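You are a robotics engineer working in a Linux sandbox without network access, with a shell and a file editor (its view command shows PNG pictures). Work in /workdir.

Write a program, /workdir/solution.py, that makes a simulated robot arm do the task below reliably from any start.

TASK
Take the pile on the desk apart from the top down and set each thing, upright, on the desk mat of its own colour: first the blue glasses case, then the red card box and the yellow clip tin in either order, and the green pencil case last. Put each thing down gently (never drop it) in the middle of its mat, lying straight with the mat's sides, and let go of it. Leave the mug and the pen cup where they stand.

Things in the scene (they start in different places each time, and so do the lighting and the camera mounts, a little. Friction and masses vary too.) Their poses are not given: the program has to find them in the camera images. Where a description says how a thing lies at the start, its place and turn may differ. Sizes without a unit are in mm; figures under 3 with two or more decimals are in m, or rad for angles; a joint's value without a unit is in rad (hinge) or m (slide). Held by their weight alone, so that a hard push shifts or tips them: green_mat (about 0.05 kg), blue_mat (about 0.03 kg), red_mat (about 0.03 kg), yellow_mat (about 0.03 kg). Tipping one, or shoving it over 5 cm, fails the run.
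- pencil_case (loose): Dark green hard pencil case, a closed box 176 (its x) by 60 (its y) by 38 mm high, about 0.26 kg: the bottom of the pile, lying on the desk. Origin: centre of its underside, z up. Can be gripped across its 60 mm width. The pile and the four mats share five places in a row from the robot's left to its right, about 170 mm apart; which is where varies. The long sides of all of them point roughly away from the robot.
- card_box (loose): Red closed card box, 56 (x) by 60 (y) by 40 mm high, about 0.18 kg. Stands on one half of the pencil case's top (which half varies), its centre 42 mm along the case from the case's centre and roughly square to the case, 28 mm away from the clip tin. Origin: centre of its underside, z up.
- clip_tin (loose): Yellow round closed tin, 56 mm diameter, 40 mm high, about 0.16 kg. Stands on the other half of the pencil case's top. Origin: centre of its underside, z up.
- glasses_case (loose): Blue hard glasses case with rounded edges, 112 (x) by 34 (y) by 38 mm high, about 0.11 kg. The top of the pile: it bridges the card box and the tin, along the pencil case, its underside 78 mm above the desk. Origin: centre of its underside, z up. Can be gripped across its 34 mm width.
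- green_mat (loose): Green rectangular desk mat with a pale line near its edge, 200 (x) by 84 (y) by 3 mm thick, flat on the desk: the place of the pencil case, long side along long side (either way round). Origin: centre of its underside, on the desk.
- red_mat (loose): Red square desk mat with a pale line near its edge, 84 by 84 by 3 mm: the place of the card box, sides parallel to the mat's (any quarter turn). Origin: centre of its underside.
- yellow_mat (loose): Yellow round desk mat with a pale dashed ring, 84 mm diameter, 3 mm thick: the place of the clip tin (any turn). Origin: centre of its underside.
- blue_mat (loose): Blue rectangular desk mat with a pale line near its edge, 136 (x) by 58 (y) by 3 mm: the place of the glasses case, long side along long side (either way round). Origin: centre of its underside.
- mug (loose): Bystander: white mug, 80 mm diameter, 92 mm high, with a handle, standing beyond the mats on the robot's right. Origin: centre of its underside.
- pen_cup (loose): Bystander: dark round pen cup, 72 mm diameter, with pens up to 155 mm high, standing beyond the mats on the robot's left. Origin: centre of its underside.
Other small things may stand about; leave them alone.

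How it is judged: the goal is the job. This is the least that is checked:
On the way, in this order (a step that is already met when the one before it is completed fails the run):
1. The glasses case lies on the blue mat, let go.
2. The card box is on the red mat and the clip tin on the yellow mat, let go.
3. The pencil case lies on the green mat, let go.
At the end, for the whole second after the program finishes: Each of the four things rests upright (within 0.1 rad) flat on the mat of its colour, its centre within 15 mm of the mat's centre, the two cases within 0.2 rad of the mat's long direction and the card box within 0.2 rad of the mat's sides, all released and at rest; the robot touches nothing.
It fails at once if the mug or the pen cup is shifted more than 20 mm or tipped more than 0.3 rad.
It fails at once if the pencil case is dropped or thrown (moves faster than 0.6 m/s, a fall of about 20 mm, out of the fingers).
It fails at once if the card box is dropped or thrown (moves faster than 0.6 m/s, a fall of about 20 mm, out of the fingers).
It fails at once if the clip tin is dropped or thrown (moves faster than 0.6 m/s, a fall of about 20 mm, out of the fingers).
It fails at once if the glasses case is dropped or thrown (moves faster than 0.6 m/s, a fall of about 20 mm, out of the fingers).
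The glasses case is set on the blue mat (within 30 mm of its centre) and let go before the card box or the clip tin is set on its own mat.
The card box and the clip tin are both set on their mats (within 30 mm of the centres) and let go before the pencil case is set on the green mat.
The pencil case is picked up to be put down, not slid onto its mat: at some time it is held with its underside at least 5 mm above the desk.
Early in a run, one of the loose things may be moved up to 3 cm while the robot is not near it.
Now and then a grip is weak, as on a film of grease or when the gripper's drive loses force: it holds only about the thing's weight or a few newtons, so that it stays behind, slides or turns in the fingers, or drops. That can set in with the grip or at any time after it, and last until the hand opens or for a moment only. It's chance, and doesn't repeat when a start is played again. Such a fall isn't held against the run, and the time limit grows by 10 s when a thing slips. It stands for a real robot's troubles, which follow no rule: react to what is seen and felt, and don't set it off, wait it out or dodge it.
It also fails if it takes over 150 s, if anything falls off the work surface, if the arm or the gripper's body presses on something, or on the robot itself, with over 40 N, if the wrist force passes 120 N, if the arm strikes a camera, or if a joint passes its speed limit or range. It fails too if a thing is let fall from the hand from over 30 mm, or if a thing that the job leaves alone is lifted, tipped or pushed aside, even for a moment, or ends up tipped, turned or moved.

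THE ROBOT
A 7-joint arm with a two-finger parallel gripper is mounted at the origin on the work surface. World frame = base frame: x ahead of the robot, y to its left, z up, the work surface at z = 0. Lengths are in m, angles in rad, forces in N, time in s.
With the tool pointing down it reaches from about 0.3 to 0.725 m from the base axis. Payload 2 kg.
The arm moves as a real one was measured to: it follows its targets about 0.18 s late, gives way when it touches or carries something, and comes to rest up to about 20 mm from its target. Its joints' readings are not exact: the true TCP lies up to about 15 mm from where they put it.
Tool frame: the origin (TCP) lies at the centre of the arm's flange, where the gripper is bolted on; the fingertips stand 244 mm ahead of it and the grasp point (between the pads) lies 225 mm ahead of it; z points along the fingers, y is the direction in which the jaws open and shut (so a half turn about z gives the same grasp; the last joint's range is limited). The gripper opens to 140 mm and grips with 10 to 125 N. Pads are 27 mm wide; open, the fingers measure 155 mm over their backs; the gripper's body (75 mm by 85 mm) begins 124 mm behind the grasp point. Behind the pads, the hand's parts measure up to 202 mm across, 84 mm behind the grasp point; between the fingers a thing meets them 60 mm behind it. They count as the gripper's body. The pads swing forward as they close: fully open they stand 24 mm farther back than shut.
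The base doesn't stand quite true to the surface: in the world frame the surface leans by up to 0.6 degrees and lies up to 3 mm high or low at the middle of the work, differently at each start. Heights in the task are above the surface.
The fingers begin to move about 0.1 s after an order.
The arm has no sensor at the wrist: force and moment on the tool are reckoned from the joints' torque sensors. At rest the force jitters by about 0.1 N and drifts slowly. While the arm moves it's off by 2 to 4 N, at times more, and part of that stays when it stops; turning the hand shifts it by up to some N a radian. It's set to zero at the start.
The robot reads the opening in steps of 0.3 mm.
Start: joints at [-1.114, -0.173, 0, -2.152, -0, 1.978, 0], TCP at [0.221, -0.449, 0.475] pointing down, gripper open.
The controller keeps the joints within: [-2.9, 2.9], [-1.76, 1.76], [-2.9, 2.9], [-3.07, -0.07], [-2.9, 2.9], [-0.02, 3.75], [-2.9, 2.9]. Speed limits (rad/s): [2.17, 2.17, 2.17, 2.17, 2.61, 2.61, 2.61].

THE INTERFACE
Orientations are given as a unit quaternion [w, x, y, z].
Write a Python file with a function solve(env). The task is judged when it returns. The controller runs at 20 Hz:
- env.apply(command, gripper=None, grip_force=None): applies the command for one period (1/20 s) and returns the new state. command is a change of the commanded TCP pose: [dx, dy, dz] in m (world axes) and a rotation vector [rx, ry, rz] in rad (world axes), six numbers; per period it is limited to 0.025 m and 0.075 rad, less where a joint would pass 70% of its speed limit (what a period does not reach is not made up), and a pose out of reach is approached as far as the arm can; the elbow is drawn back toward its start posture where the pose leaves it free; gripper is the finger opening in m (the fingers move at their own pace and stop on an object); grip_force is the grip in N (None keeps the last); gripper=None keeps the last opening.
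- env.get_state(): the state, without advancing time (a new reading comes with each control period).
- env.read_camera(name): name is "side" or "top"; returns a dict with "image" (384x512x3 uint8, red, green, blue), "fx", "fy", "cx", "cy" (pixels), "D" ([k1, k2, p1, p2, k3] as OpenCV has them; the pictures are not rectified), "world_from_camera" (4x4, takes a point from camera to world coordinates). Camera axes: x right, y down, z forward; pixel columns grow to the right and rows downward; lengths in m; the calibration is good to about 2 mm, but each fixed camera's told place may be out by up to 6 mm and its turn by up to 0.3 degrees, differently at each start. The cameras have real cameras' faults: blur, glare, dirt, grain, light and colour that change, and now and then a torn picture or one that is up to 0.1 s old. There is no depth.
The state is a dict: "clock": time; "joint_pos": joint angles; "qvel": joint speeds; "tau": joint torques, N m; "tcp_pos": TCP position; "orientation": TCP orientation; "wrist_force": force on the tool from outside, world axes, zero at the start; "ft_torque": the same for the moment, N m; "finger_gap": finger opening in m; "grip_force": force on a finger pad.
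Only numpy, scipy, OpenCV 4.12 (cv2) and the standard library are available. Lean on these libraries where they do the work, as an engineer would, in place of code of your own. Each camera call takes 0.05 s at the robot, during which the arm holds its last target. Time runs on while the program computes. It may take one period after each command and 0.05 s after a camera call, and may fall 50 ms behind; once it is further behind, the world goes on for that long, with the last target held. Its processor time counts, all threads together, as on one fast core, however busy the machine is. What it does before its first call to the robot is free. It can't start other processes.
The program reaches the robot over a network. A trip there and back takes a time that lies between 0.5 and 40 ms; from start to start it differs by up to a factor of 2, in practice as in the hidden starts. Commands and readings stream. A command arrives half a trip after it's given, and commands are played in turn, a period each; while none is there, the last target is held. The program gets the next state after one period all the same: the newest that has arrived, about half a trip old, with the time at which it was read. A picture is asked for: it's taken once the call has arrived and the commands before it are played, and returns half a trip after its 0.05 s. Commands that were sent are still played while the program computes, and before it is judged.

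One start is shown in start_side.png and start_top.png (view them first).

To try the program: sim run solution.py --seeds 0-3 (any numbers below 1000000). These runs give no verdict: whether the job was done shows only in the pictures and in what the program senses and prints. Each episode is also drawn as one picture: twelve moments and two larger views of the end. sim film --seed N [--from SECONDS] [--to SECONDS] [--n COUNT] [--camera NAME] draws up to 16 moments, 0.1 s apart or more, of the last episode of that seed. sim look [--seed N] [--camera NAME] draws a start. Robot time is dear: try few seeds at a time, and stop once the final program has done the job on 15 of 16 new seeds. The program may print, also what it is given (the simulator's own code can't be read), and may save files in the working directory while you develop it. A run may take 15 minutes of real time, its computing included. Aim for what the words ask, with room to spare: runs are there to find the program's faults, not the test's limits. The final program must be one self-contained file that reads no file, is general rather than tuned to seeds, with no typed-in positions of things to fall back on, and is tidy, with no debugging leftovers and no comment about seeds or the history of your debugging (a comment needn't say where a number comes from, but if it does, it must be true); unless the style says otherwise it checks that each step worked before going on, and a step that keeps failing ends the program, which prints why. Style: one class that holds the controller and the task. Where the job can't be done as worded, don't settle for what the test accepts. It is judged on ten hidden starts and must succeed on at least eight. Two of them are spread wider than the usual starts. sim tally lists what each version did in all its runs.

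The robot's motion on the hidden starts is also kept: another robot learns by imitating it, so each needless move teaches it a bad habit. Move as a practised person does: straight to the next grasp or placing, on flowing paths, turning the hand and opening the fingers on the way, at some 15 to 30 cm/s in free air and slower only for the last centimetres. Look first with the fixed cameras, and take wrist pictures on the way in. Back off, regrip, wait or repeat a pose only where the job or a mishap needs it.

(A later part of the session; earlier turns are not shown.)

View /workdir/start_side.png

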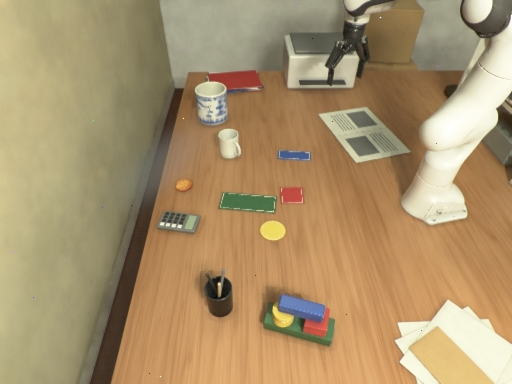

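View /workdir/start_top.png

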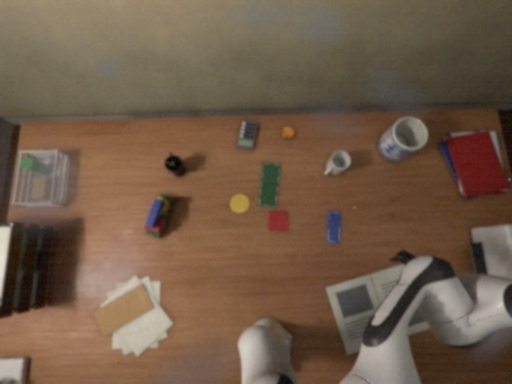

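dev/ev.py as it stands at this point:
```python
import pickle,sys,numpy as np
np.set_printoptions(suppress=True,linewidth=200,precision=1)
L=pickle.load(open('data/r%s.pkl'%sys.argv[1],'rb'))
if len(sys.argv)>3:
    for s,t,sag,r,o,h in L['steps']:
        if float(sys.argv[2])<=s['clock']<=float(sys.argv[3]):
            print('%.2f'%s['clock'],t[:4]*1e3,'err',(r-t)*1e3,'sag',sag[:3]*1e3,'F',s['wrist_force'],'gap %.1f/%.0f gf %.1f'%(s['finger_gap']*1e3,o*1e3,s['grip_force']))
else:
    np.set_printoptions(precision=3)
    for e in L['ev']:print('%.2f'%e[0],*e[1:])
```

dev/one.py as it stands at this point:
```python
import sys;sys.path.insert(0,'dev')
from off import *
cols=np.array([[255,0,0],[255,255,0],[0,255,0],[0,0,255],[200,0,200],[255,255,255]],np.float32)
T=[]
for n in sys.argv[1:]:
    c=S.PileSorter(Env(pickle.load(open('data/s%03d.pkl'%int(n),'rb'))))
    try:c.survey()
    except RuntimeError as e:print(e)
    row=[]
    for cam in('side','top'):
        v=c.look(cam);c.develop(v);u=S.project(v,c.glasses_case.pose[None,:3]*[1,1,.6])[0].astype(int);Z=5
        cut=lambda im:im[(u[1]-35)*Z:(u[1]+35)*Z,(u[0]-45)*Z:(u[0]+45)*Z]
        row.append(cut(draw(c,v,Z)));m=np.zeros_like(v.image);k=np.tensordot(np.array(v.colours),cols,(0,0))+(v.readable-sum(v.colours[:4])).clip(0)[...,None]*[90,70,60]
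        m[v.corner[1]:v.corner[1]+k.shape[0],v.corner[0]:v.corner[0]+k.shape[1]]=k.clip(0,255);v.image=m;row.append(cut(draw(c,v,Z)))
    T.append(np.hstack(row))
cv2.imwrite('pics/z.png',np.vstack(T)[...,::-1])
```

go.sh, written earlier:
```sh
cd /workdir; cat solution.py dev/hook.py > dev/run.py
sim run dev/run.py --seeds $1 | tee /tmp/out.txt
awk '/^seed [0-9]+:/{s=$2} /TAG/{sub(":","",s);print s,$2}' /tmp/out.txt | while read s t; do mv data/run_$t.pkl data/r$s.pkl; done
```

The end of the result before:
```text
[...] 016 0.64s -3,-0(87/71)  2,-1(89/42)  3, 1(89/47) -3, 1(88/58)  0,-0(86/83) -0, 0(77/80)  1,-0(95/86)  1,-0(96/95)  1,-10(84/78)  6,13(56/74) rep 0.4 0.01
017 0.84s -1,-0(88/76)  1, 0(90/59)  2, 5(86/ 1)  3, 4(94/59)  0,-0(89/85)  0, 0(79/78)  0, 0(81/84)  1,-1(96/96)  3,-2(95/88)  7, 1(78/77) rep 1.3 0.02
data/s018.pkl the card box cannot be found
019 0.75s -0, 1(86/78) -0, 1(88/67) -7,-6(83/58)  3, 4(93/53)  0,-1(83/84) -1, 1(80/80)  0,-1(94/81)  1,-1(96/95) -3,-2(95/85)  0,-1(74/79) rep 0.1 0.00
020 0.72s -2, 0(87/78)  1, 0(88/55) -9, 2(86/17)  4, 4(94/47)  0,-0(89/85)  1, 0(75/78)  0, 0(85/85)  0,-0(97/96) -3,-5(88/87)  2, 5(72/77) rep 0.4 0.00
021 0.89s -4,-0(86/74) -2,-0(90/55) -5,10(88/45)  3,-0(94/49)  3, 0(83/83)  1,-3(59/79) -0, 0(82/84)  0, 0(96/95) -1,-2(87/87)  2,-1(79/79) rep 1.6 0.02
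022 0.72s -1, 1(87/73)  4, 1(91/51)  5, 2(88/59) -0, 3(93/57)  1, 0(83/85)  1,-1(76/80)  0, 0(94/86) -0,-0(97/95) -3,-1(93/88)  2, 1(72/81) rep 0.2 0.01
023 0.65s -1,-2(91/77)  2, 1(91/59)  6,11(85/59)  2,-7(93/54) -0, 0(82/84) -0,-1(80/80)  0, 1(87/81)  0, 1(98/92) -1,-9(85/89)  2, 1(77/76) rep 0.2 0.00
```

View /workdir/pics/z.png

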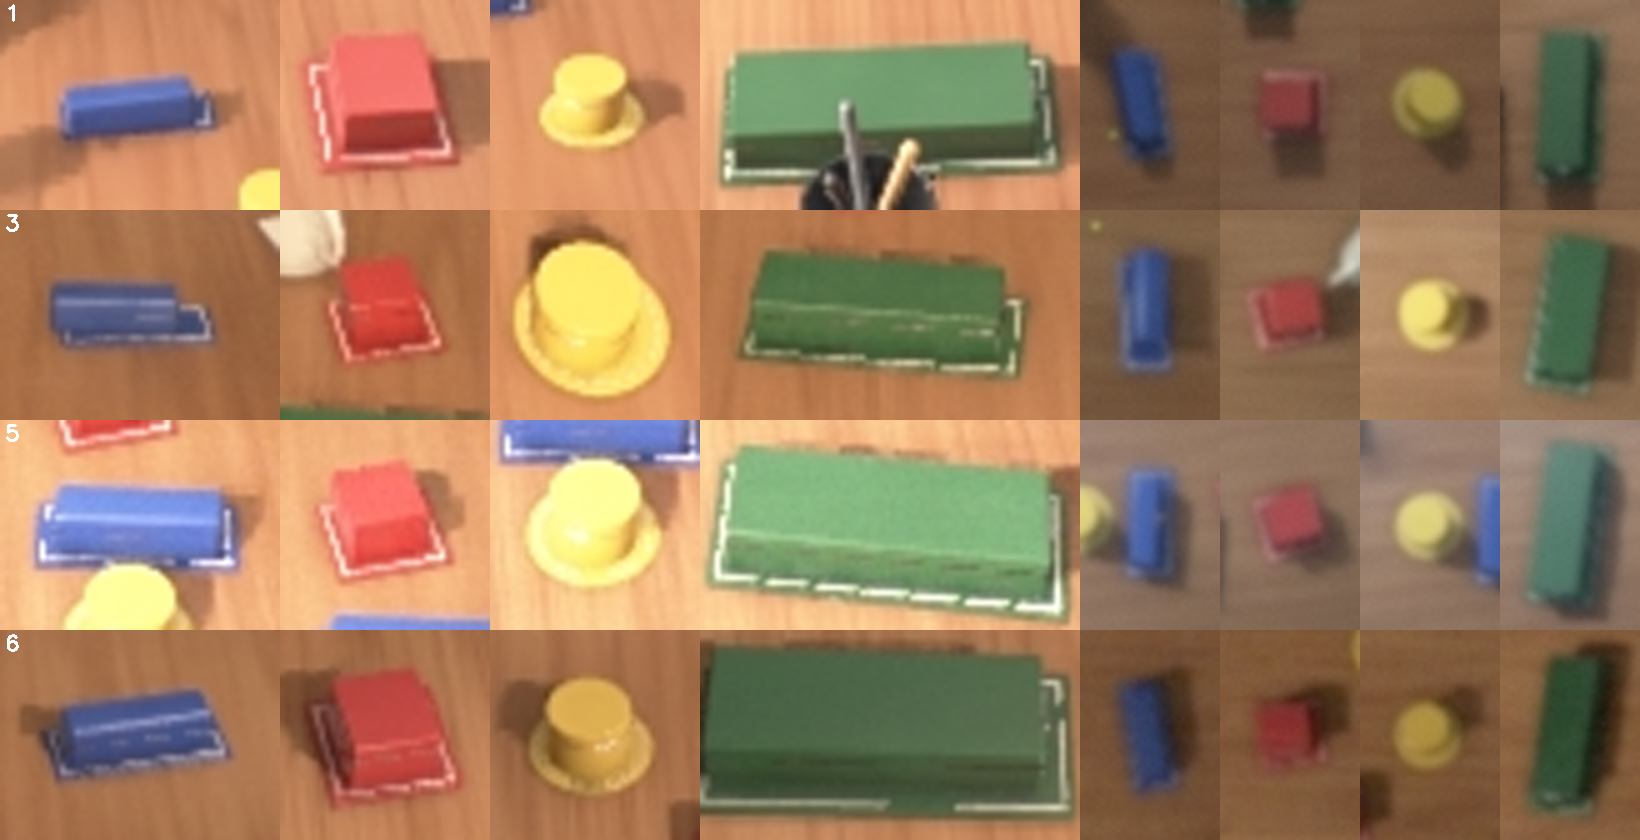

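```bash
cd /workdir; python3 dev/ev.py 3 15.2 16.8 | cut -c1-160; python3 dev/ev.py 3 | awk '$1>14.8 && $1<16.6' | grep clue; python3 dev/ev.py 5 20 23 | cut -c1-160 | tail -32; python3 dev/one.py 18 21
```

View /workdir/pics/z.png

```text
15.24 [ 604.4 -231.4   62.6  189.6] err [-22.2  51.    9.3 -20.4 -12.8 -12.4] sag [-2.5  2.2 -5.3] F [-1.9  0.5 -3.1] gap 58.6/0 gf 41.6
15.29 [ 607.8 -239.9   60.4  190.6] err [-21.   47.7   9.8 -16.6 -12.4 -11.9] sag [-2.6  2.4 -5.3] F [-1.2  0.  -3.3] gap 58.6/0 gf 41.6
15.34 [ 611.8 -250.    55.1  191.4] err [-20.7  44.9  13.5 -13.7 -12.1 -10.9] sag [-2.6  2.5 -5.3] F [ 0.   0.3 -2.7] gap 58.6/0 gf 41.6
15.49 [ 613.6 -254.3   47.9  191.7] err [-11.2  11.2  14.2 -11.4 -13.1  -8.7] sag [-2.8  2.4 -5.1] F [-0.8 -2.  -3.1] gap 58.6/0 gf 41.6
15.54 [ 613.9 -255.3   44.1  192.8] err [ -8.8   2.6  14.8 -13.5 -13.7  -8.2] sag [-3.1  2.2 -4.9] F [-0.9 -2.3 -3.1] gap 58.6/0 gf 41.6
15.59 [ 614.  -255.7   40.9  193.6] err [ -6.9  -3.4  14.6 -15.  -14.2  -7.4] sag [-3.4  1.7 -4.7] F [-2.1 -2.  -1.4] gap 58.6/0 gf 41.6
15.64 [ 614.  -256.    38.2  194.1] err [ -5.5  -6.3  13.3 -15.6 -14.3  -5.6] sag [-3.7  0.9 -4.7] F [-0.2 -2.6 -2.3] gap 58.6/0 gf 41.6
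15.69 [ 614.1 -256.1   36.1  194.4] err [ -4.8  -6.4  11.2 -14.8 -13.4  -1.8] sag [-4.1  0.  -4.7] F [-0.2 -2.3 -4. ] gap 58.6/0 gf 41.6
15.74 [ 614.1 -256.2   34.3  194.6] err [ -4.5  -4.    8.5 -11.9 -10.6   2.7] sag [-4.5 -0.8 -4.7] F [-0.7 -1.5 -3.1] gap 58.6/0 gf 41.6
15.79 [ 614.1 -256.3   32.7  194.7] err [-4.4 -0.3  6.  -7.7 -6.7  7.1] sag [-4.9 -1.4 -4.7] F [-1.1 -1.4 -2.7] gap 58.6/0 gf 41.6
15.84 [ 614.1 -256.3   31.2  194.8] err [-4.2  3.4  4.  -3.3 -3.2 10.5] sag [-5.4 -1.5 -4.7] F [-0.7 -0.  -4.4] gap 58.6/0 gf 41.6
15.89 [ 614.1 -256.3   29.7  194.8] err [-3.6  6.4  2.8  0.3 -0.9 11.8] sag [-5.9 -1.2 -4.7] F [-1.3 -0.8 -3.7] gap 58.6/0 gf 41.6
15.94 [ 614.1 -256.4   28.2  194.9] err [-2.8  8.   2.3  2.6 -0.1 11.3] sag [-6.3 -0.4 -4.7] F [-1.  -0.2 -2.7] gap 58.6/0 gf 41.6
15.99 [ 614.1 -256.4   26.7  194.9] err [-2.   8.2  2.4  3.3 -0.7  9.8] sag [-6.6  0.5 -4.7] F [-0.9 -0.8 -3.4] gap 58.6/0 gf 41.6
16.04 [ 614.1 -256.4   25.2  194.9] err [-1.3  7.4  2.7  2.6 -1.9  7.7] sag [-6.9  1.6 -4.7] F [-2.2 -0.2 -0.7] gap 58.6/0 gf 42.0
16.09 [ 614.1 -256.4   23.7  194.9] err [-0.6  5.9  4.4  1.  -3.1  5.1] sag [-7.1  2.5 -4.7] F [-1.3 -0.3 -3.6] gap 58.6/0 gf 41.6
16.14 [ 614.1 -256.4   22.2  194.9] err [-0.2  3.8  6.  -1.5 -4.1  3. ] sag [-7.1  3.2 -4.7] F [-2.1 -0.8 -2.3] gap 58.6/0 gf 41.6
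16.19 [ 614.1 -256.4   20.7  194.9] err [-0.2  1.6  7.2 -4.4 -4.8  1.8] sag [-7.2  3.7 -4.7] F [-1.  -0.3  1.3] gap 58.6/0 gf 41.9
16.24 [ 614.1 -256.4   28.   194.9] err [-0.4 -0.5 -0.  -6.6 -5.1  1.1] sag [-7.2  3.7 -4.7] F [-1.8  0.4  2.6] gap 58.6/0 gf 41.9
16.38 [ 614.1 -256.4   28.   194.9] err [-0.7 -3.4  0.2 -9.1 -4.6 -0.4] sag [-7.2  3.7 -4.7] F [-1.2 -1.2 -2.4] gap 58.6/79 gf 41.7
16.43 [ 614.1 -256.4   28.   194.9] err [-0.7 -3.6  0.1 -9.4 -4.3 -0.5] sag [-7.2  3.7 -4.7] F [-1.5 -0.9 -1.5] gap 58.6/79 gf 41.7
16.48 [ 614.1 -256.4   28.   194.9] err [-0.7 -3.5  0.1 -9.4 -4.2 -0.5] sag [-7.2  3.7 -4.7] F [-1.5 -1.2 -2.7] gap 59.7/79 gf 20.8
16.53 [ 614.1 -256.4   28.   194.9] err [-0.7 -3.4  0.1 -9.3 -4.  -0.5] sag [-7.2  3.7 -4.7] F [-1.8 -0.8 -1.8] gap 70.6/79 gf 0.0
16.58 [ 614.1 -256.4   29.3  194.9] err [-0.4 -3.2 -1.2 -9.  -3.7 -1. ] sag [-7.2  3.2 -4.6] F [-2.   0.2 -2.4] gap 78.1/79 gf 0.0
16.63 [ 614.1 -256.4   31.6  194.9] err [-0.1 -2.9 -3.3 -8.7 -3.3 -1.6] sag [-7.3  2.7 -4.5] F [-2.3 -0.2 -1.6] gap 78.7/79 gf 0.0
16.68 [ 614.1 -256.5   36.   194.9] err [ 0.3 -2.5 -7.5 -8.2 -2.7 -2.2] sag [-7.3  2.4 -4.5] F [-2.6 -0.6 -2.1] gap 78.7/79 gf 0.0
16.73 [ 614.2 -256.5   42.2  194.9] err [  1.   -1.5 -13.5  -7.   -2.   -3. ] sag [-7.3  2.2 -4.6] F [-2.3 -1.4 -2.1] gap 78.7/79 gf 0.0
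16.78 [ 614.2 -256.6   50.1  194.9] err [  2.   -0.2 -21.1  -5.2  -1.4  -4.4] sag [-7.2  2.1 -4.7] F [-2.3 -1.2 -1.9] gap 78.7/79 gf 0.0
14.94 clue hand [-1.    0.06  0.  ] innov 1.6 sd 2.1 [0.6 7.4 3.9]
14.94 clue hand [ 0.03  0.61 -0.79] innov -0.5 sd 1.9 [0.6 7.2 4. ]
15.44 clue hand [-1.    0.02 -0.03] innov 0.2 sd 1.9 [1.4 8.  4.1]
15.44 clue hand [ 0.03  0.58 -0.81] innov -0.6 sd 2.2 [1.4 7.8 4.3]
16.24 clue FEEL [0. 0. 1.] innov -1.1 sd 1.7 [1.7 7.5 3.6]
16.33 clue hand [-1.    0.01 -0.04] innov -1.0 sd 1.4 [2.3 7.5 3.6]
16.33 clue hand [ 0.03  0.59 -0.81] innov -2.2 sd 1.4 [2.3 5.8 3.9]
21.34 [539.  144.2  69.9 266.3] err [  4.7   5.1 -34.    2.1  -3.8 -13. ] sag [-6.4 -2.2 -5.5] F [-0.5 -1.9 -0.2] gap 87.6/88 gf 0.0
21.39 [539.1 140.4  74.4 266.4] err [  5.7   9.5 -35.1   2.7  -4.5 -13.8] sag [-6.2 -2.1 -5.8] F [-0.2 -1.2 -1.5] gap 87.6/88 gf 0.0
21.44 [539.2 134.4  77.2 266.4] err [  6.3  15.5 -32.6   1.   -5.7 -13. ] sag [-6.  -2.  -6.2] F [ 1.4 -2.3 -1.4] gap 87.6/88 gf 0.0
21.49 [539.3 126.1  78.4 266.4] err [  6.5  22.8 -27.   -2.7  -7.1 -11.9] sag [-5.8 -1.8 -6.7] F [-0.3 -1.5 -0.5] gap 87.6/88 gf 0.0
21.54 [539.5 116.   78.8 266.5] err [  6.6  30.8 -19.4  -7.9  -8.8 -11.4] sag [-5.5 -1.7 -7. ] F [-0.7 -0.8 -0.7] gap 87.6/102 gf 0.0
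21.59 [539.6 104.   78.8 266.6] err [  6.7  39.1 -11.3 -11.5 -10.3 -12.1] sag [-5.4 -1.5 -7.2] F [-0.9 -2.2  0.2] gap 87.6/102 gf 0.0
21.64 [539.8  90.6  78.7 266.7] err [  7.   47.3  -3.7 -12.9 -11.5 -13.3] sag [-5.2 -1.3 -7.3] F [-1.1 -2.   0.2] gap 88.7/102 gf 0.0
21.69 [540.   77.1  78.7 266.9] err [  7.9  54.    2.7 -12.7 -12.1 -15.2] sag [-5.1 -1.2 -7.3] F [ 0.3 -0.2  1.2] gap 99.6/102 gf 0.0
21.74 [540.2  63.5  78.7 267.2] err [  9.   58.5   7.1 -11.4 -11.9 -17.5] sag [-5.  -1.1 -7.2] F [-0.1  0.1  0.8] gap 101.8/102 gf 0.0
21.79 [540.4  49.9  78.6 267.4] err [  9.8  60.6   9.2  -9.9 -11.6 -18.8] sag [-4.9 -0.9 -7.2] F [ 0.9 -0.6  1.3] gap 102.1/102 gf 0.0
21.84 [540.6  36.2  78.6 267.8] err [  9.5  60.2   9.1  -8.9 -12.1 -16.4] sag [-4.8 -0.8 -7.1] F [ 0.1 -1.4  1. ] gap 102.1/102 gf 0.0
21.89 [540.8  22.6  78.6 268.1] err [  8.2  58.    7.3  -9.  -13.  -10.9] sag [-4.7 -0.7 -7. ] F [-0.7 -1.5  1.3] gap 102.1/102 gf 0.0
21.94 [541.1   9.   78.5 268.5] err [  6.3  54.9   4.6  -9.9 -14.   -3.9] sag [-4.6 -0.6 -6.9] F [ 1.1 -2.9  0.7] gap 102.1/102 gf 0.0
21.99 [541.3  -4.7  78.5 268.9] err [  4.1  51.8   1.8 -11.5 -14.8   3. ] sag [-4.6 -0.6 -6.9] F [-0.6 -2.7 -0.4] gap 102.1/102 gf 0.0
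22.04 [541.6 -18.3  78.5 269.3] err [  2.3  49.5  -0.5 -13.1 -15.    7.6] sag [-4.5 -0.6 -6.9] F [ 0.2 -3.  -0.4] gap 102.1/102 gf 0.0
22.09 [541.9 -32.   78.5 269.8] err [  1.1  48.4  -2.  -14.5 -14.8   9.7] sag [-4.5 -0.6 -6.9] F [-0.1 -3.4 -0.3] gap 102.1/102 gf 0.0
22.14 [542.2 -45.7  78.5 270.2] err [  0.8  48.7  -2.6 -15.2 -14.2   9.6] sag [-4.5 -0.6 -6.9] F [-0.  -2.8 -0.4] gap 102.1/102 gf 0.0
22.19 [542.7 -68.9  78.5 271.1] err [  0.8  59.7  -2.4 -15.6 -13.5   8.1] sag [-4.5 -0.6 -6.9] F [ 0.4 -3.7  0.2] gap 102.1/102 gf 0.0
22.33 [543.2 -92.   78.4 272. ] err [  0.7  49.7  -0.7 -11.5 -11.9   2.3] sag [-4.5 -0.5 -6.9] F [-0.4 -2.2  0.8] gap 102.1/102 gf 0.0
22.38 [ 543.5 -105.6   78.4  274.6] err [ -0.2  51.2  -0.1 -14.1 -11.6   1.2] sag [-4.4 -0.5 -6.9] F [-0.2 -3.7  0.5] gap 102.1/102 gf 0.0
22.43 [ 543.7 -119.1   78.3  276.5] err [ -1.2  54.1   0.3 -16.9 -11.6   0.5] sag [-4.4 -0.4 -6.9] F [-0.  -2.6  0.3] gap 102.1/102 gf 0.0
22.48 [ 544.  -132.7   78.3  277.9] err [ -2.1  57.    1.  -16.8 -11.9  -0.7] sag [-4.4 -0.3 -6.9] F [-1.3 -0.8  0.5] gap 102.1/102 gf 0.0
22.53 [ 544.3 -146.3   78.3  279. ] err [ -2.8  58.6   2.  -15.6 -12.1  -3. ] sag [-4.4 -0.1 -6.9] F [-1.9 -0.9 -0.9] gap 102.1/102 gf 0.0
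22.58 [ 544.5 -159.9   78.2  279.9] err [ -3.1  58.6   3.5 -14.4 -12.4  -6.4] sag [-4.5 -0.  -6.9] F [-1.3 -1.2  0.9] gap 102.1/102 gf 0.0
22.63 [ 544.8 -173.5   78.   280.6] err [ -3.   57.4   5.1 -13.5 -12.8 -10.5] sag [-4.5  0.1 -6.9] F [ 0.1 -2.  -0.1] gap 102.1/102 gf 0.0
22.68 [ 545.1 -187.1   77.7  281.3] err [ -2.7  55.5   6.5 -13.1 -13.4 -14.8] sag [-4.5  0.2 -6.8] F [-0.4 -2.7 -0.1] gap 102.1/102 gf 0.0
22.73 [ 545.4 -200.8   77.4  281.9] err [ -2.3  53.4   7.5 -13.3 -14.2 -18.2] sag [-4.5  0.2 -6.8] F [-0.8 -2.2  0.8] gap 102.1/102 gf 0.0
22.78 [ 545.7 -214.4   77.   282.4] err [ -2.3  51.8   7.9 -14.  -14.8 -19.5] sag [-4.5  0.2 -6.7] F [-0.5 -3.   1.1] gap 102.1/102 gf 0.0
22.83 [ 546.  -228.1   76.7  282.8] err [ -2.5  51.3   7.7 -14.7 -15.2 -18.9] sag [-4.5  0.2 -6.6] F [-0.6 -4.   0.3] gap 102.1/102 gf 0.0
22.88 [ 546.3 -241.7   76.4  283.3] err [ -2.9  51.8   7.  -14.9 -15.3 -17.1] sag [-4.6  0.2 -6.6] F [-1.  -3.4 -0.1] gap 102.1/102 gf 0.0
22.93 [ 546.5 -255.4   76.1  283.6] err [ -3.2  53.3   6.1 -14.7 -15.2 -14.8] sag [-4.6  0.3 -6.5] F [-1.4 -2.1  0.5] gap 102.1/102 gf 0.0
22.98 [ 546.9 -278.6   75.5  284.2] err [ -3.4  64.8   5.4 -14.1 -14.9 -12.6] sag [-4.6  0.3 -6.5] F [ 0.  -2.4 -1.2] gap 102.1/102 gf 0.0
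the card box cannot be found
```

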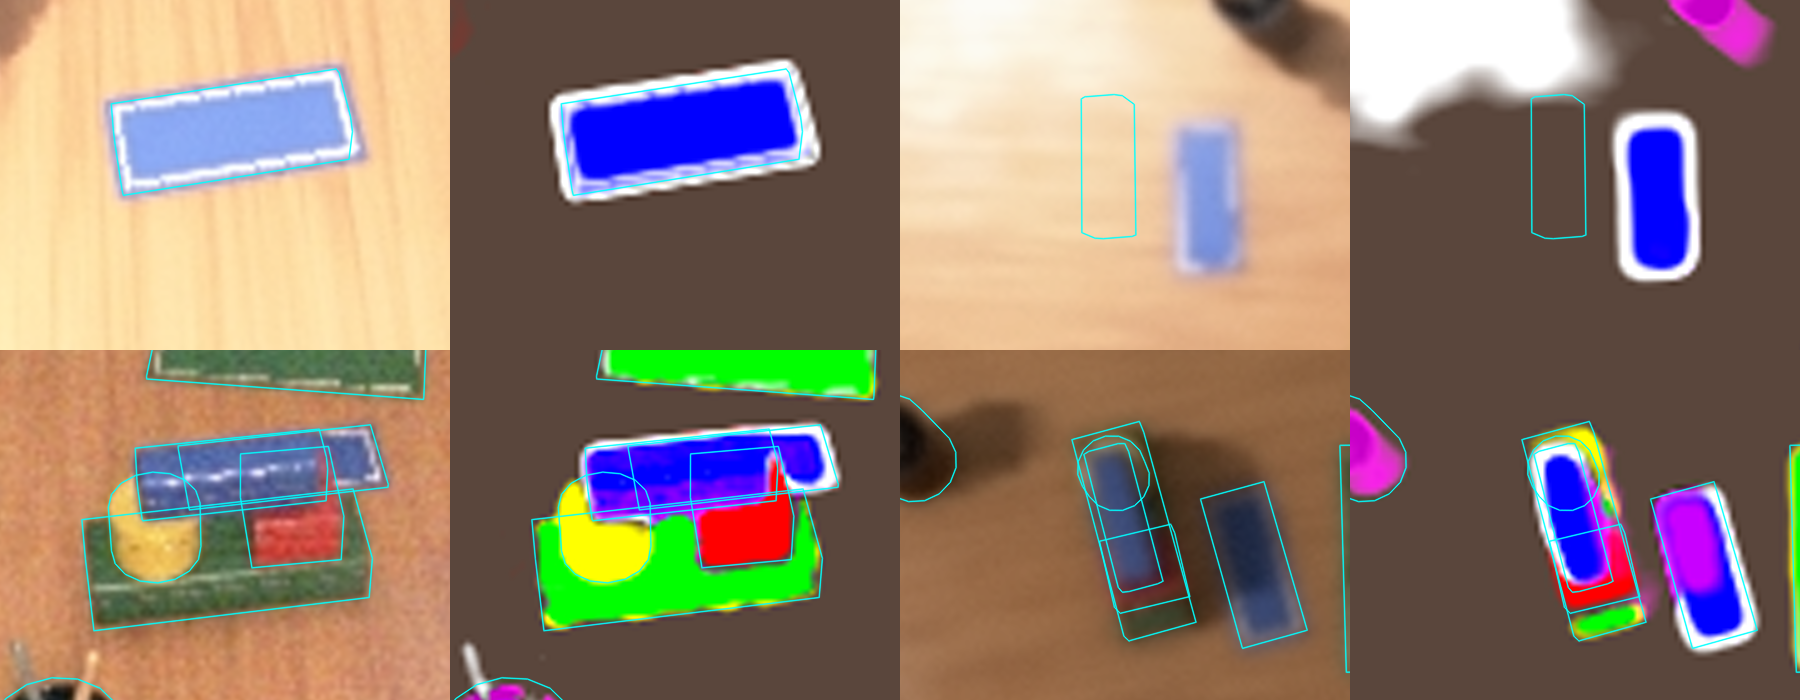

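```bash
cd /workdir && cat -n solution.py | sed -n 1,500p
```

```bash
cd /workdir && cat -n solution.py | sed -n 500,1000p
```

```bash
cd /workdir && for f in dev/ed.py dev/go.sh dev/hook.py dev/ev.py dev/fin.py dev/off.py dev/tune.py dev/rp.py; do echo "=== $f"; cat $f; done; sim tally; ls data
```

```text
     1	"""Take the pile apart from the top down and set each thing on the mat of its colour.
     2	
     3	Things are located by fitting their known shapes to colour maps of the two fixed cameras.
     4	All places are kept in the *desk frame*: the world as the side camera reports it, with the desk
     5	at z = 0. The errors of camera, desk and joints then add up to one smooth offset between the
     6	hand as the joints read it and the hand in the desk frame. That offset is learnt on the way,
     7	from sightings of the fingers, from grasps and from touch-downs.
     8	
     9	A pose is [x, y, z, yaw]: of a thing, the centre of its underside; of the hand, its grasp point.
    10	"""
    11	from collections import deque
    12	from functools import partial
    13	from itertools import product
    14	from types import SimpleNamespace
    15	
    16	import cv2
    17	import numpy as np
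    18	from scipy.ndimage import gaussian_filter1d
    19	from scipy.spatial import ConvexHull
    20	from scipy.spatial.distance import cdist
    21	from scipy.spatial.transform import Rotation
    22	from scipy.special import expit
    23	
    24	# Vision
    25	RED, YELLOW, GREEN, BLUE, DARK, PALE = range(6)
    26	WORK_AREA = np.array([[0.22, -0.60], [0.86, 0.56]])   # corners of the part of the desk searched
    27	EDGE_BLUR = {"side": 0.5, "top": 0.8}                 # px
    28	VIEW_WEIGHT = {"side": 1.0, "top": 0.6}
    29	GOOD_MATCH = 0.6                                      # overlap of a shape with its colour
    30	FIT_STEPS = np.array([[0.001, 0, 0, 0], [0, 0.001, 0, 0], [0, 0, 0, 0.01]])
    31	SHUTTER = 0.05                                        # s from a picture to the state after it
    32	
    33	# Hand
    34	GRASP_POINT = 0.225          # ahead of the flange
    35	TIP_CLEARANCE = 0.013        # fingertips above the underside of the thing they hold
    36	GRIP_FORCE = 40.0
    37	MAX_OPENING = 0.14
    38	BASE_TURN = 0.014            # the joints' usual error, as the cameras show it: a turn of the base
    39	OFFSET_SIZE = np.array([0.007, 0.007, 0.005])         # spread expected of the rest of the offset
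    40	OFFSET_RANGE = 0.6                                    # distance over which it changes
    41	
    42	# Motion
    43	PERIOD = 0.05
    44	ARM_LAG = 0.235 + np.array([-0.12, 0, 0.12])          # s, the spread of the arm's response
    45	STIFFENING = np.array([0.7, 0.7, 0.5, 0.5, 0.5, 0.5])
    46	SAG_GAIN = np.array([0.15, 0.15, 0.15, 0.15, 0.05, 0.05])
    47	SAG_LIMIT = np.array([0.025, 0.025, 0.025, 0.06, 0.04, 0.04])
    48	SPEED = 0.27
    49	TOUCH_SPEED = 0.03
    50	TURN_SPEED = 0.9
    51	ACCELERATION = 0.7
    52	HEADROOM = 0.028             # above what the hand passes over
    53	SIDE_ROOM = 0.024            # beside what it passes by
    54	LOOK_PAUSE = 0.07            # s that a picture holds up the commands
    55	OVERREACH = 0.016            # how far below the expected touch-down the hand will feel for it
    56	
    57	# Task
    58	ATTEMPTS = 4
    59	WELL_PLACED = (0.011, 0.13)  # distance and turn from the middle of the mat
    60	
    61	
    62	def ramp(x, zero, one):
    63	    """Soft threshold: 0 at `zero`, 1 at `one`."""
    64	    return np.clip((x - zero) * (1 / (one - zero)), 0, 1)
    65	
    66	
    67	def wrap(angle, period):
    68	    """The smallest equivalent angle; a period of 0 (a round thing) makes all angles equal."""
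    69	    return (angle + period / 2) % period - period / 2 if period else 0.0
    70	
    71	
    72	def heading(yaw):
    73	    return np.array([np.cos(yaw), np.sin(yaw), 0.0])
    74	
    75	
    76	def placed(points, pose):
    77	    """Points of a body, moved to the body's pose."""
    78	    c, s = np.cos(pose[3]), np.sin(pose[3])
    79	    return points @ np.array([[c, s, 0], [-s, c, 0], [0, 0, 1]]) + pose[:3]
    80	
    81	
    82	def cylinder(radius, bottom, top):
    83	    return np.array([radius * heading(a) + (0, 0, z)
    84	                     for a in np.arange(16) * np.pi / 8 for z in (bottom, top)])
    85	
    86	
    87	def solid(name, colour, size, symmetry, bevel=0.0):
    88	    """A box (symmetry pi or pi/2) or an upright cylinder (symmetry 0), of a size in mm."""
    89	    length, width, height = size = np.array(size) / 1000
    90	    if symmetry:
    91	        points = [(sx * length / 2, sy * (width / 2 - by), height / 2 + sz * (height / 2 - bz))
    92	                  for sx, sy, sz in product((-1, 1), repeat=3)
    93	                  for by, bz in ((bevel, 0), (0, bevel))]
    94	    else:
    95	        points = cylinder(width / 2, 0, height)
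    96	    return SimpleNamespace(name=name, colour=colour, size=size, symmetry=symmetry,
    97	                           points=np.unique(points, axis=0), pose=None, certainty=np.eye(3),
    98	                           growth={"side": 0.0, "top": 0.0}, in_sight=True, tries=0)
    99	
   100	
   101	def top_of(thing):
   102	    return thing.pose[2] + thing.size[2]
   103	
   104	
   105	def distance_beside(thing, points):
   106	    """Level distance of points from a thing's footprint, negative inside it."""
   107	    d = points[..., :2] - thing.pose[:2]
   108	    if not thing.symmetry:
   109	        return np.linalg.norm(d, axis=-1) - thing.size[0] / 2
   110	    c, s, _ = heading(thing.pose[3])
   111	    return (np.abs(d @ np.array([[c, -s], [s, c]])) - thing.size[:2] / 2).max(axis=-1)
   112	
   113	
   114	def tip_length(gap):
   115	    """How far the fingertips stand ahead of the flange; they swing back as the jaws open."""
   116	    return 0.144 + np.sqrt(0.1 ** 2 - (gap / 2 - 0.0037) ** 2)
   117	
   118	
   119	def hand_parts(gap):
   120	    """The hand's body, links and pads, as corner points of convex parts in the tool frame."""
   121	    def link(a, b):
   122	        along = (b - a) / np.linalg.norm(b - a)
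   123	        across = 0.005 * np.array([-along[1], along[0]])
   124	        return [end + side * across for end in (a - 0.003 * along, b + 0.003 * along)
   125	                for side in (-1, 1)]
   126	
   127	    tip = tip_length(gap)
   128	    swing = np.array([gap / 2 - 0.0037, tip - 0.144]) / 0.1
   129	    inner_pivot = np.array([0.0127, 0.073])
   130	    inner_joint = inner_pivot + 0.1 * swing
   131	    outer_joint = inner_joint + (0.016, -0.0065)
   132	    knuckle = (0.0306, 0.0665) + 0.0182 * swing + 0.026 * np.array([swing[1], -swing[0]])
   133	    pad = [(gap / 2, tip), (gap / 2 + 0.0075, tip),
   134	           (gap / 2, tip - 0.065), (gap / 2 + 0.012, tip - 0.065)]
   135	    profiles = [(pad, 0.025), (link(inner_pivot, inner_joint), 0.028),
   136	                (link(knuckle, outer_joint), 0.023), (link(inner_joint, outer_joint), 0.023)]
   137	    body = [cylinder(0.037, 0, 0.046),
   138	            np.array(list(product((-0.019, 0.019), (-0.04, 0.04), (0.04, 0.09))))]
   139	    return body + [np.array([(x, side * y, z) for y, z in profile for x in (-width / 2, width / 2)])
   140	                   for profile, width in profiles for side in (-1, 1)]
   141	
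   142	
   143	def colour_maps(image):
   144	    """How far each pixel shows each of the colours, and how far it shows bare desk."""
   145	    r, g, b = cv2.split(cv2.GaussianBlur(image.astype(np.float32), (5, 5), 0.7))
   146	    level = (r + g + b) / 3 + 8
   147	    p, q = (r - (g + b) / 2) / level, 0.866 * (g - b) / level
   148	    saturation, hue = cv2.cartToPolar(p, q, angleInDegrees=True)
   149	
   150	    # Light and glare vary over the picture, so colours are judged against the wood nearby.
   151	    wood = ramp(hue, 10, 15) * ramp(hue, 49, 43) * ramp(saturation, 0.1, 0.3) ** 2 + 1e-4
   152	    nearby = cv2.resize(cv2.merge([p * wood, q * wood, level * wood, wood]), None,
   153	                        fx=0.25, fy=0.25, interpolation=cv2.INTER_AREA)
   154	    nearby = cv2.GaussianBlur(nearby, (0, 0), 6, sigmaY=2)
   155	    wood_p, wood_q, wood_level = cv2.split(
   156	        cv2.resize(nearby[..., :3] / nearby[..., 3:], level.shape[::-1]))
   157	    wood_saturation = cv2.magnitude(wood_p, wood_q) + 1e-3
   158	    along = (p * wood_p + q * wood_q) / wood_saturation ** 2
   159	    across = (q * wood_p - p * wood_q) / wood_saturation
   160	    light = level / wood_level
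   161	
   162	    greenish = ramp(along + 0.4 * (light - 1), 0.68, 0.48)
   163	    red = ramp(-across, 0.06, 0.2) * ramp(p, 0.2, 0.35)
   164	    yellow = ramp(across, 0.05, 0.13) * (1 - greenish)
   165	    green = ramp(across, 0.07, 0.17) * greenish * (hue < 200)
   166	    blue = ramp((b - np.maximum(r, g)) / level, 0.03, 0.22)
   167	    plain = np.maximum(1 - red - yellow - green - blue, 0)
   168	    woody = ramp(along, 0.45, 0.75)
   169	    dark = ramp(light - 0.25 * (1 - woody), 0.62, 0.38) * (1 - green)
   170	    pale = plain * (1 - woody) * ramp(light, 0.7, 0.95)
   171	    desk = plain * woody * ramp(light, 0.25, 0.5)
   172	
   173	    # Where blue and wood blur into each other they look grey; such a fringe is part of each.
   174	    fringe = (plain - desk) * cv2.dilate(ramp(blue, 0.4, 0.8), np.ones((5, 5)))
   175	    bluish = ramp(along, 0.75, -0.25)
   176	    return [red, yellow, green, blue + fringe * bluish, dark, pale], desk + fringe * (1 - bluish)
   177	
   178	
   179	def project(view, points):
   180	    """Pixels at which desk-frame points appear (cv2.projectPoints is too slow for the fits)."""
   181	    x, y, z = view.from_desk[:3, :3] @ points.T + view.from_desk[:3, 3:]
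   182	    x, y = x / z, y / z
   183	    k1, k2, p1, p2, k3 = view.lens
   184	    r2 = x * x + y * y
   185	    scale = 1 + r2 * (k1 + r2 * (k2 + r2 * k3)) + 2 * (p1 * y + p2 * x)
   186	    return (view.matrix[:2, :2] @ [x * scale + p2 * r2, y * scale + p1 * r2]).T + view.matrix[:2, 2]
   187	
   188	
   189	def back_project(view, pixels, z):
   190	    """Points at the height z that appear at the pixels."""
   191	    rays = cv2.undistortPoints(np.float64(pixels)[:, None], view.matrix, view.lens)[:, 0]
   192	    rays = np.c_[rays, np.ones(len(rays))] @ view.to_desk[:3, :3].T
   193	    eye = view.to_desk[:3, 3]
   194	    return eye + rays * (z - eye[2]) / rays[:, 2:]
   195	
   196	
   197	def fill(mask, corners, value=1):
   198	    """Draw the convex outline of the corner pixels into the mask."""
   199	    hull = cv2.convexHull(np.round(corners * 16).astype(np.int32))
   200	    cv2.fillConvexPoly(mask, hull, value, shift=4)
   201	
   202	
   203	def outline_distance(view, thing, pose, pixels):
   204	    """Distance of pixels (rows u, v, 1) outside the thing's outline, negative inside it.
   205	
   206	    Also returns, for the edge nearest each pixel, how the distance changes with each FIT_STEP.
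   207	    """
   208	    points = np.vstack([placed(thing.points, pose + step) for step in (0, *FIT_STEPS)])
   209	    corners = project(view, points).reshape(4, -1, 2)
   210	    hull = cv2.convexHull(corners[0].astype(np.float32), returnPoints=False)[:, 0]
   211	    starts, edges = corners[:, hull], corners[:, np.r_[hull[1:], hull[0]]] - corners[:, hull]
   212	    normals = edges[..., ::-1] * (1, -1) / np.hypot(edges[..., :1], edges[..., 1:])
   213	    lines = np.concatenate([normals, -(normals * starts).sum(axis=2, keepdims=True)], axis=2)
   214	    distances = pixels @ lines[0].T
   215	    nearest = distances.argmax(axis=1)
   216	    slopes = np.einsum("snk,nk->ns", (lines[1:] - lines[0])[:, nearest], pixels)
   217	    return distances[np.arange(len(pixels)), nearest], slopes
   218	
   219	
   220	class PileSorter:
   221	    """The arm's controller and the task."""
   222	
   223	    def __init__(self, env):
   224	        self.env = env
   225	        self.glasses_case = solid("glasses case", BLUE, (112, 34, 38), np.pi, bevel=0.005)
   226	        self.card_box = solid("card box", RED, (56, 60, 40), np.pi / 2)
   227	        self.clip_tin = solid("clip tin", YELLOW, (56, 56, 40), 0)
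   228	        self.pencil_case = solid("pencil case", GREEN, (176, 60, 38), np.pi)
   229	        self.things = [self.glasses_case, self.card_box, self.clip_tin, self.pencil_case]
   230	        self.mats = {BLUE: solid("blue mat", BLUE, (136, 58, 3), np.pi),
   231	                     RED: solid("red mat", RED, (84, 84, 3), np.pi / 2),
   232	                     YELLOW: solid("yellow mat", YELLOW, (84, 84, 3), 0),
   233	                     GREEN: solid("green mat", GREEN, (200, 84, 3), np.pi)}
   234	        self.mug = solid("mug", PALE, (80, 80, 92), 0)
   235	        self.pen_cup = solid("pen cup", DARK, (72, 72, 95), 0)
   236	        self.keep_out = []               # the room that mug and pen cup take, with handle and pens
   237	        self.solids = [*self.things, *self.mats.values(), self.mug, self.pen_cup]
   238	
   239	        self.top_alignment = np.eye(4)   # desk frame -> the world as the top camera reports it
   240	        self.clues = []                  # rows of [place, direction, offset along it, noise]
   241	        self.offset_places = np.zeros((1, 3))
   242	        self.offset_weights = np.zeros((1, 3))
   243	        self.chores = deque()            # picture work, done one piece per control period
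   244	        self.held = None
   245	        self.hold = None                 # pose of the held thing relative to the hand
   246	        self.hold_doubt = None           # covariance of its x and z, in mm
   247	        self.held_width = None
   248	
   249	        # The controller's coordinates are [x, y, z, yaw, tilt about x, tilt about y].
   250	        self.state = env.get_state()
   251	        self.target = self.reading(self.state)
   252	        self.command = self.target.copy()
   253	        self.targets = deque(maxlen=9)
   254	        self.sag, self.push = np.zeros(6), np.zeros(6)
   255	        self.opening = MAX_OPENING
   256	        self.recent = deque([self.state], maxlen=16)
   257	
   258	    # ------------------------------------------------------------------ the task
   259	
   260	    def run(self):
   261	        self.survey()
   262	        while thing := self.next_job() or self.last_check():
   263	            thing.tries += 1
   264	            if thing.tries > ATTEMPTS:
   265	                raise RuntimeError("the %s could not be put on its mat" % thing.name)
   266	            trouble = self.pick_up(thing)
   267	            if self.held is not None:
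   268	                trouble = self.set_down(thing)
   269	            if trouble:
   270	                print("%.1f s, %s: %s" % (self.state["clock"], thing.name, trouble))
   271	                self.recover(thing)
   272	        for thing in self.things:
   273	            distance, turn = self.miss(thing)
   274	            print("%s: %.0f mm and %.2f rad off its mat's middle" % (thing.name, distance * 1e3, turn))
   275	
   276	    def next_job(self):
   277	        """The first thing, in the order of the task, that is not well placed."""
   278	        return next((t for t in self.things if np.any(np.greater(self.miss(t), WELL_PLACED))), None)
   279	
   280	    def last_check(self):
   281	        self.withdraw()
   282	        views = [self.look("side"), self.look("top")]
   283	        for thing in [*self.mats.values(), *self.things]:
   284	            self.track(thing, views)
   285	        return self.next_job()
   286	
   287	    def miss(self, thing):
   288	        off = thing.pose - self.mats[thing.colour].pose
   289	        return np.linalg.norm(off[:2]), abs(wrap(off[3], thing.symmetry))
   290	
   291	    def pick_up(self, thing):
   292	        """Reach for the thing and grip it. Returns what went wrong, if anything.
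   293	
   294	        The last placing is checked on the way, and the reach is called off if that has failed.
   295	        """
   296	        turn, slide, width, room = self.choose_grasp(thing)
   297	        height = TIP_CLEARANCE + tip_length(width) - GRASP_POINT
   298	        first_yaw = thing.pose[3] + turn
   299	
   300	        def goal():
   301	            yaw = thing.pose[3] + turn if thing.symmetry else first_yaw
   302	            return np.r_[thing.pose[:3] + slide * heading(yaw) + (0, 0, height), yaw]
   303	
   304	        watched = [thing, self.mats[thing.colour]]
   305	        index = self.things.index(thing)
   306	        if index:
   307	            watched += [self.mats[self.things[index - 1].colour], self.things[index - 1]]
   308	        outcome = self.travel(goal, watched, opening=width + 2 * room,
   309	                              unless=lambda: self.next_job() is not thing)
   310	        if outcome == "called off":
   311	            return None
   312	        if outcome == "touched" or not self.settle():
   313	            return "the fingers met something on the way in"
   314	        self.squeeze()
   315	        gap = self.state["finger_gap"]
   316	        if abs(gap - width) > 0.007:
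   317	            return "the fingers closed to %.0f mm, not %.0f mm" % (gap * 1e3, width * 1e3)
   318	        if self.state["grip_force"] < GRIP_FORCE / 2:
   319	            return "the grip is weak"
   320	        self.take_hold(thing)
   321	        return None
   322	
   323	    def take_hold(self, thing):
   324	        """Work out how the gripped thing sits in the hand while it still rests on its support."""
   325	        self.held, self.held_width = thing, self.state["finger_gap"]
   326	        hand = self.hand()
   327	        off = thing.pose - hand
   328	        self.hold = np.array([heading(hand[3]) @ off[:3], 0, off[2], off[3] - wrap(off[3], np.pi / 2)])
   329	        self.hold_doubt = np.diag([3.0, 5.0 if thing is self.glasses_case else 2.0]) ** 2
   330	        view = self.look("side")
   331	        self.sight_hand(view)
   332	        self.track_held(view)
   333	        self.feel_height(thing.pose[2])
   334	        self.chores.append(partial(self.track, self.mats[thing.colour], [view]))
   335	
   336	    def feel_height(self, z):
   337	        """The held thing rests at the height z, which tells how high the hand is."""
   338	        noise = np.sqrt(self.hold_doubt[1, 1] + 0.5) / 1000
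   339	        self.add_clue(np.array([0, 0, 1.0]), np.array([0, 0, z - self.hold[2]]), noise)
   340	
   341	    def set_down(self, thing):
   342	        """Carry the held thing to its mat and let go. Returns what went wrong, if anything."""
   343	        mat = self.mats[thing.colour]
   344	        turn = self.choose_placing(thing, mat)
   345	        first_yaw = mat.pose[3] + turn
   346	
   347	        def goal():
   348	            yaw = mat.pose[3] + turn if mat.symmetry else first_yaw
   349	            return self.hand_over(mat, yaw) - (0, 0, OVERREACH, 0)
   350	
   351	        for _ in range(ATTEMPTS):
   352	            outcome = self.travel(goal, [mat], touch=True)
   353	            if outcome == "slipped":
   354	                return "it slipped from the fingers"
   355	            if outcome == "arrived":
   356	                return "it did not touch down on its mat"
   357	            early = self.hand()[2] - goal()[2] - OVERREACH
   358	            if early > 0.035:
   359	                return "it met something above its mat"
   360	            if abs(early) < 0.012:
   361	                self.feel_height(top_of(mat))
   362	            self.sight_hand(self.look("side"))
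   363	            if np.linalg.norm((self.hand() - goal())[:2]) < 0.007:
   364	                break
   365	        self.let_go(top_of(mat))
   366	        return None
   367	
   368	    def hand_over(self, mat, yaw):
   369	        """The hand's pose, at this yaw, with the held thing in the middle of the mat."""
   370	        return np.r_[np.r_[mat.pose[:2], top_of(mat)] - placed(self.hold[:3], [0, 0, 0, yaw]), yaw]
   371	
   372	    def let_go(self, z):
   373	        thing = self.held
   374	        thing.pose = self.held_pose(self.hand())
   375	        thing.pose[2], thing.certainty = z, 0.3 * np.eye(3)
   376	        self.held = None
   377	        self.spread(self.held_width, self.finger_room(self.hand(), self.held_width, thing))
   378	
   379	    def recover(self, thing):
   380	        """After a mishap: empty the hand, take it out of the way and find the things again."""
   381	        if self.held is not None and not self.slipped():
   382	            under = self.held_pose(self.hand())
   383	            under[2] = self.support_height(thing, under)
   384	            self.feel_down(self.hand()[2] + self.hold[2] - under[2] + OVERREACH)
   385	            self.let_go(under[2])
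   386	        elif self.held is not None:
   387	            thing.pose = self.held_pose(self.hand())
   388	            self.held = None
   389	        else:
   390	            self.spread(thing.size[1], 0.015)
   391	        for attempt in range(ATTEMPTS):
   392	            self.withdraw(aside=0.09 * attempt)
   393	            views = [self.look("side"), self.look("top")]
   394	            if self.find_again(thing, views):
   395	                for other in self.things + list(self.mats.values()):
   396	                    self.track(other, views)
   397	                return
   398	        raise RuntimeError("the %s is nowhere to be seen upright" % thing.name)
   399	
   400	    # ------------------------------------------------------------------ choosing grasps and paths
   401	
   402	    def obstacles(self, but=None):
   403	        return [t for t in self.things if t is not but and t is not self.held] + self.keep_out
   404	
   405	    def held_pose(self, hand):
   406	        return np.r_[placed(self.hold[:3], hand), hand[3] + self.hold[3]]
   407	
   408	    def hand_points(self, gap):
   409	        """Points on the hand's outside, relative to its grasp point when it points down."""
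   410	        return (np.vstack(hand_parts(gap)) - (0, 0, GRASP_POINT)) * (1, -1, -1)
   411	
   412	    def clearance(self, hand, gap, but):
   413	        points = placed(self.hand_points(gap), hand)
   414	        return min(np.maximum(distance_beside(o, points), points[:, 2] - top_of(o)).min()
   415	                   for o in self.obstacles(but) if top_of(o) > hand[2] - 0.02)
   416	
   417	    def finger_room(self, hand, width, thing):
   418	        """How far to open each finger beyond the thing: less where neighbours stand close."""
   419	        return np.clip(self.clearance(hand, width, thing) / 2, 0.010, 0.021)
   420	
   421	    def turn_cost(self, yaw, start):
   422	        """Turning takes time, and the last joint's range is limited."""
   423	        return abs(yaw - start) + 10 * max(abs(yaw) - 1.9, 0)
   424	
   425	    def choose_grasp(self, thing):
   426	        """The grasp that keeps clear of the neighbours with the least turning of the hand."""
   427	        mat = self.mats[thing.colour]
   428	        step = thing.symmetry or np.pi / 8
   429	        nearest = step * round((self.hand()[3] - thing.pose[3]) / step)
   430	        turns = nearest + step * (np.arange(-1, 2) if thing.symmetry else np.arange(-4, 5))
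   431	        slides = np.array([0, -0.09, 0.09, -0.18, 0.18]) * thing.size[0]
   432	        options = []
   433	        for turn, slide in product(turns, slides if thing.symmetry == np.pi else [0.0]):
   434	            yaw = thing.pose[3] + turn
   435	            width = thing.size[1 - round(turn / (np.pi / 2)) % 2]
   436	            hand = np.r_[thing.pose[:3] + slide * heading(yaw) + (0, 0, 0.027), yaw]
   437	            squeeze = max(0.032 - self.clearance(hand, width, thing), 0)
   438	            if thing.symmetry == np.pi:
   439	                mat_yaw = yaw + wrap(mat.pose[3] - yaw, np.pi)
   440	                there = np.r_[mat.pose[:3] + slide * heading(mat_yaw) + (0, 0, 0.03), mat_yaw]
   441	                squeeze += max(0.025 - self.clearance(there, width, thing), 0)
   442	            cost = self.turn_cost(yaw, self.hand()[3]) + 100 * squeeze + 20 * abs(slide)
   443	            if thing is self.clip_tin:
   444	                cost += 1.1 * abs(wrap(yaw - self.pencil_case.pose[3], np.pi))
   445	            options.append((cost, turn, slide, width, hand))
   446	        _, turn, slide, width, hand = min(options, key=lambda option: option[0])
   447	        return turn, slide, width, self.finger_room(hand, width, thing)
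   448	
   449	    def choose_placing(self, thing, mat):
   450	        """The hand's turn relative to the mat, by the same measure."""
   451	        yaw = self.hand()[3]
   452	        step = mat.symmetry or np.pi / 8
   453	        nearest = yaw + wrap(mat.pose[3] - yaw, mat.symmetry)
   454	        yaws = nearest + step * (np.arange(-1, 2) if mat.symmetry else np.arange(-4, 5))
   455	
   456	        def cost(option):
   457	            room = self.clearance(self.hand_over(mat, option), self.held_width, thing)
   458	            return self.turn_cost(option, yaw) + 100 * max(0.025 - room, 0)
   459	
   460	        return min(yaws, key=cost) - mat.pose[3]
   461	
   462	    def plan_path(self, start, end, gaps):
   463	        """A rounded arch from start to end, no higher than what it passes over calls for."""
   464	        share = np.linspace(0, 1, 41)
   465	        line = start + np.outer(share, end - start)
   466	        line[:, 3] = start[3] + (end - start)[3] * (1 - np.cos(np.pi * share)) / 2
   467	        points = [self.hand_points(gap) for gap in gaps]
   468	        if self.held is not None:
   469	            underside = np.array(list(product(np.linspace(-0.5, 0.5, 7), (-0.5, 0, 0.5), [0])))
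   470	            points.append(placed(underside * self.held.size, self.hold))
   471	        points = np.vstack(points)
   472	        swept = np.array([placed(points, pose) for pose in line])
   473	        headroom = HEADROOM * np.interp(np.linalg.norm((end - start)[:2]), (0.01, 0.06), (0.5, 1))
   474	        height = np.full(len(line), headroom - points[:, 2].min())
   475	        for obstacle in self.obstacles():
   476	            distance, room = distance_beside(obstacle, swept), SIDE_ROOM
   477	            if distance_beside(obstacle, line[[0, -1]]).min() > 0.01:
   478	                # A neighbour of either end is no reason to climb unless the hand comes closer.
   479	                room = np.clip(distance[[0, -1]].min(axis=0) - 0.003, 0.003, SIDE_ROOM)
   480	            near = distance < room
   481	            needed = np.where(near, top_of(obstacle) + headroom - points[:, 2], 0).max(axis=1)
   482	            height = np.maximum(height, needed)
   483	        height[[0, -1]] = np.maximum(height[[0, -1]], (start[2], end[2]))
   484	        hull = ConvexHull(np.r_[np.c_[share, height], [[0, -1], [1, -1]]]).vertices
   485	        peaks = np.sort(hull[hull < len(line)])
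   486	        line[:, 2] = np.interp(share, share[peaks], height[peaks])
   487	
   488	        corners = np.vstack([start, line, end])
   489	        steps = np.linalg.norm(np.diff(corners, axis=0) * (1, 1, 1, SPEED / TURN_SPEED), axis=1)
   490	        along = np.r_[0, np.cumsum(steps + 1e-9)]
   491	        even = np.linspace(0, along[-1], int(along[-1] / 0.002) + 3)
   492	        path = np.array([np.interp(even, along, column) for column in corners.T]).T
   493	        rounding, pad = 7 * headroom / HEADROOM, 30
   494	        path = np.pad(path, ((pad, pad), (0, 0)), mode="reflect", reflect_type="odd")
   495	        return gaussian_filter1d(path, rounding, axis=0)[pad:-pad]
   496	
   497	    def time_path(self, path, touch):
   498	        """Times at which to pass the path's points, and the distance left to go from each."""
   499	        moves = np.diff(path, axis=0) * (1, 1, 1, SPEED / TURN_SPEED)
   500	        steps = np.linalg.norm(moves, axis=1) + 1e-9
```

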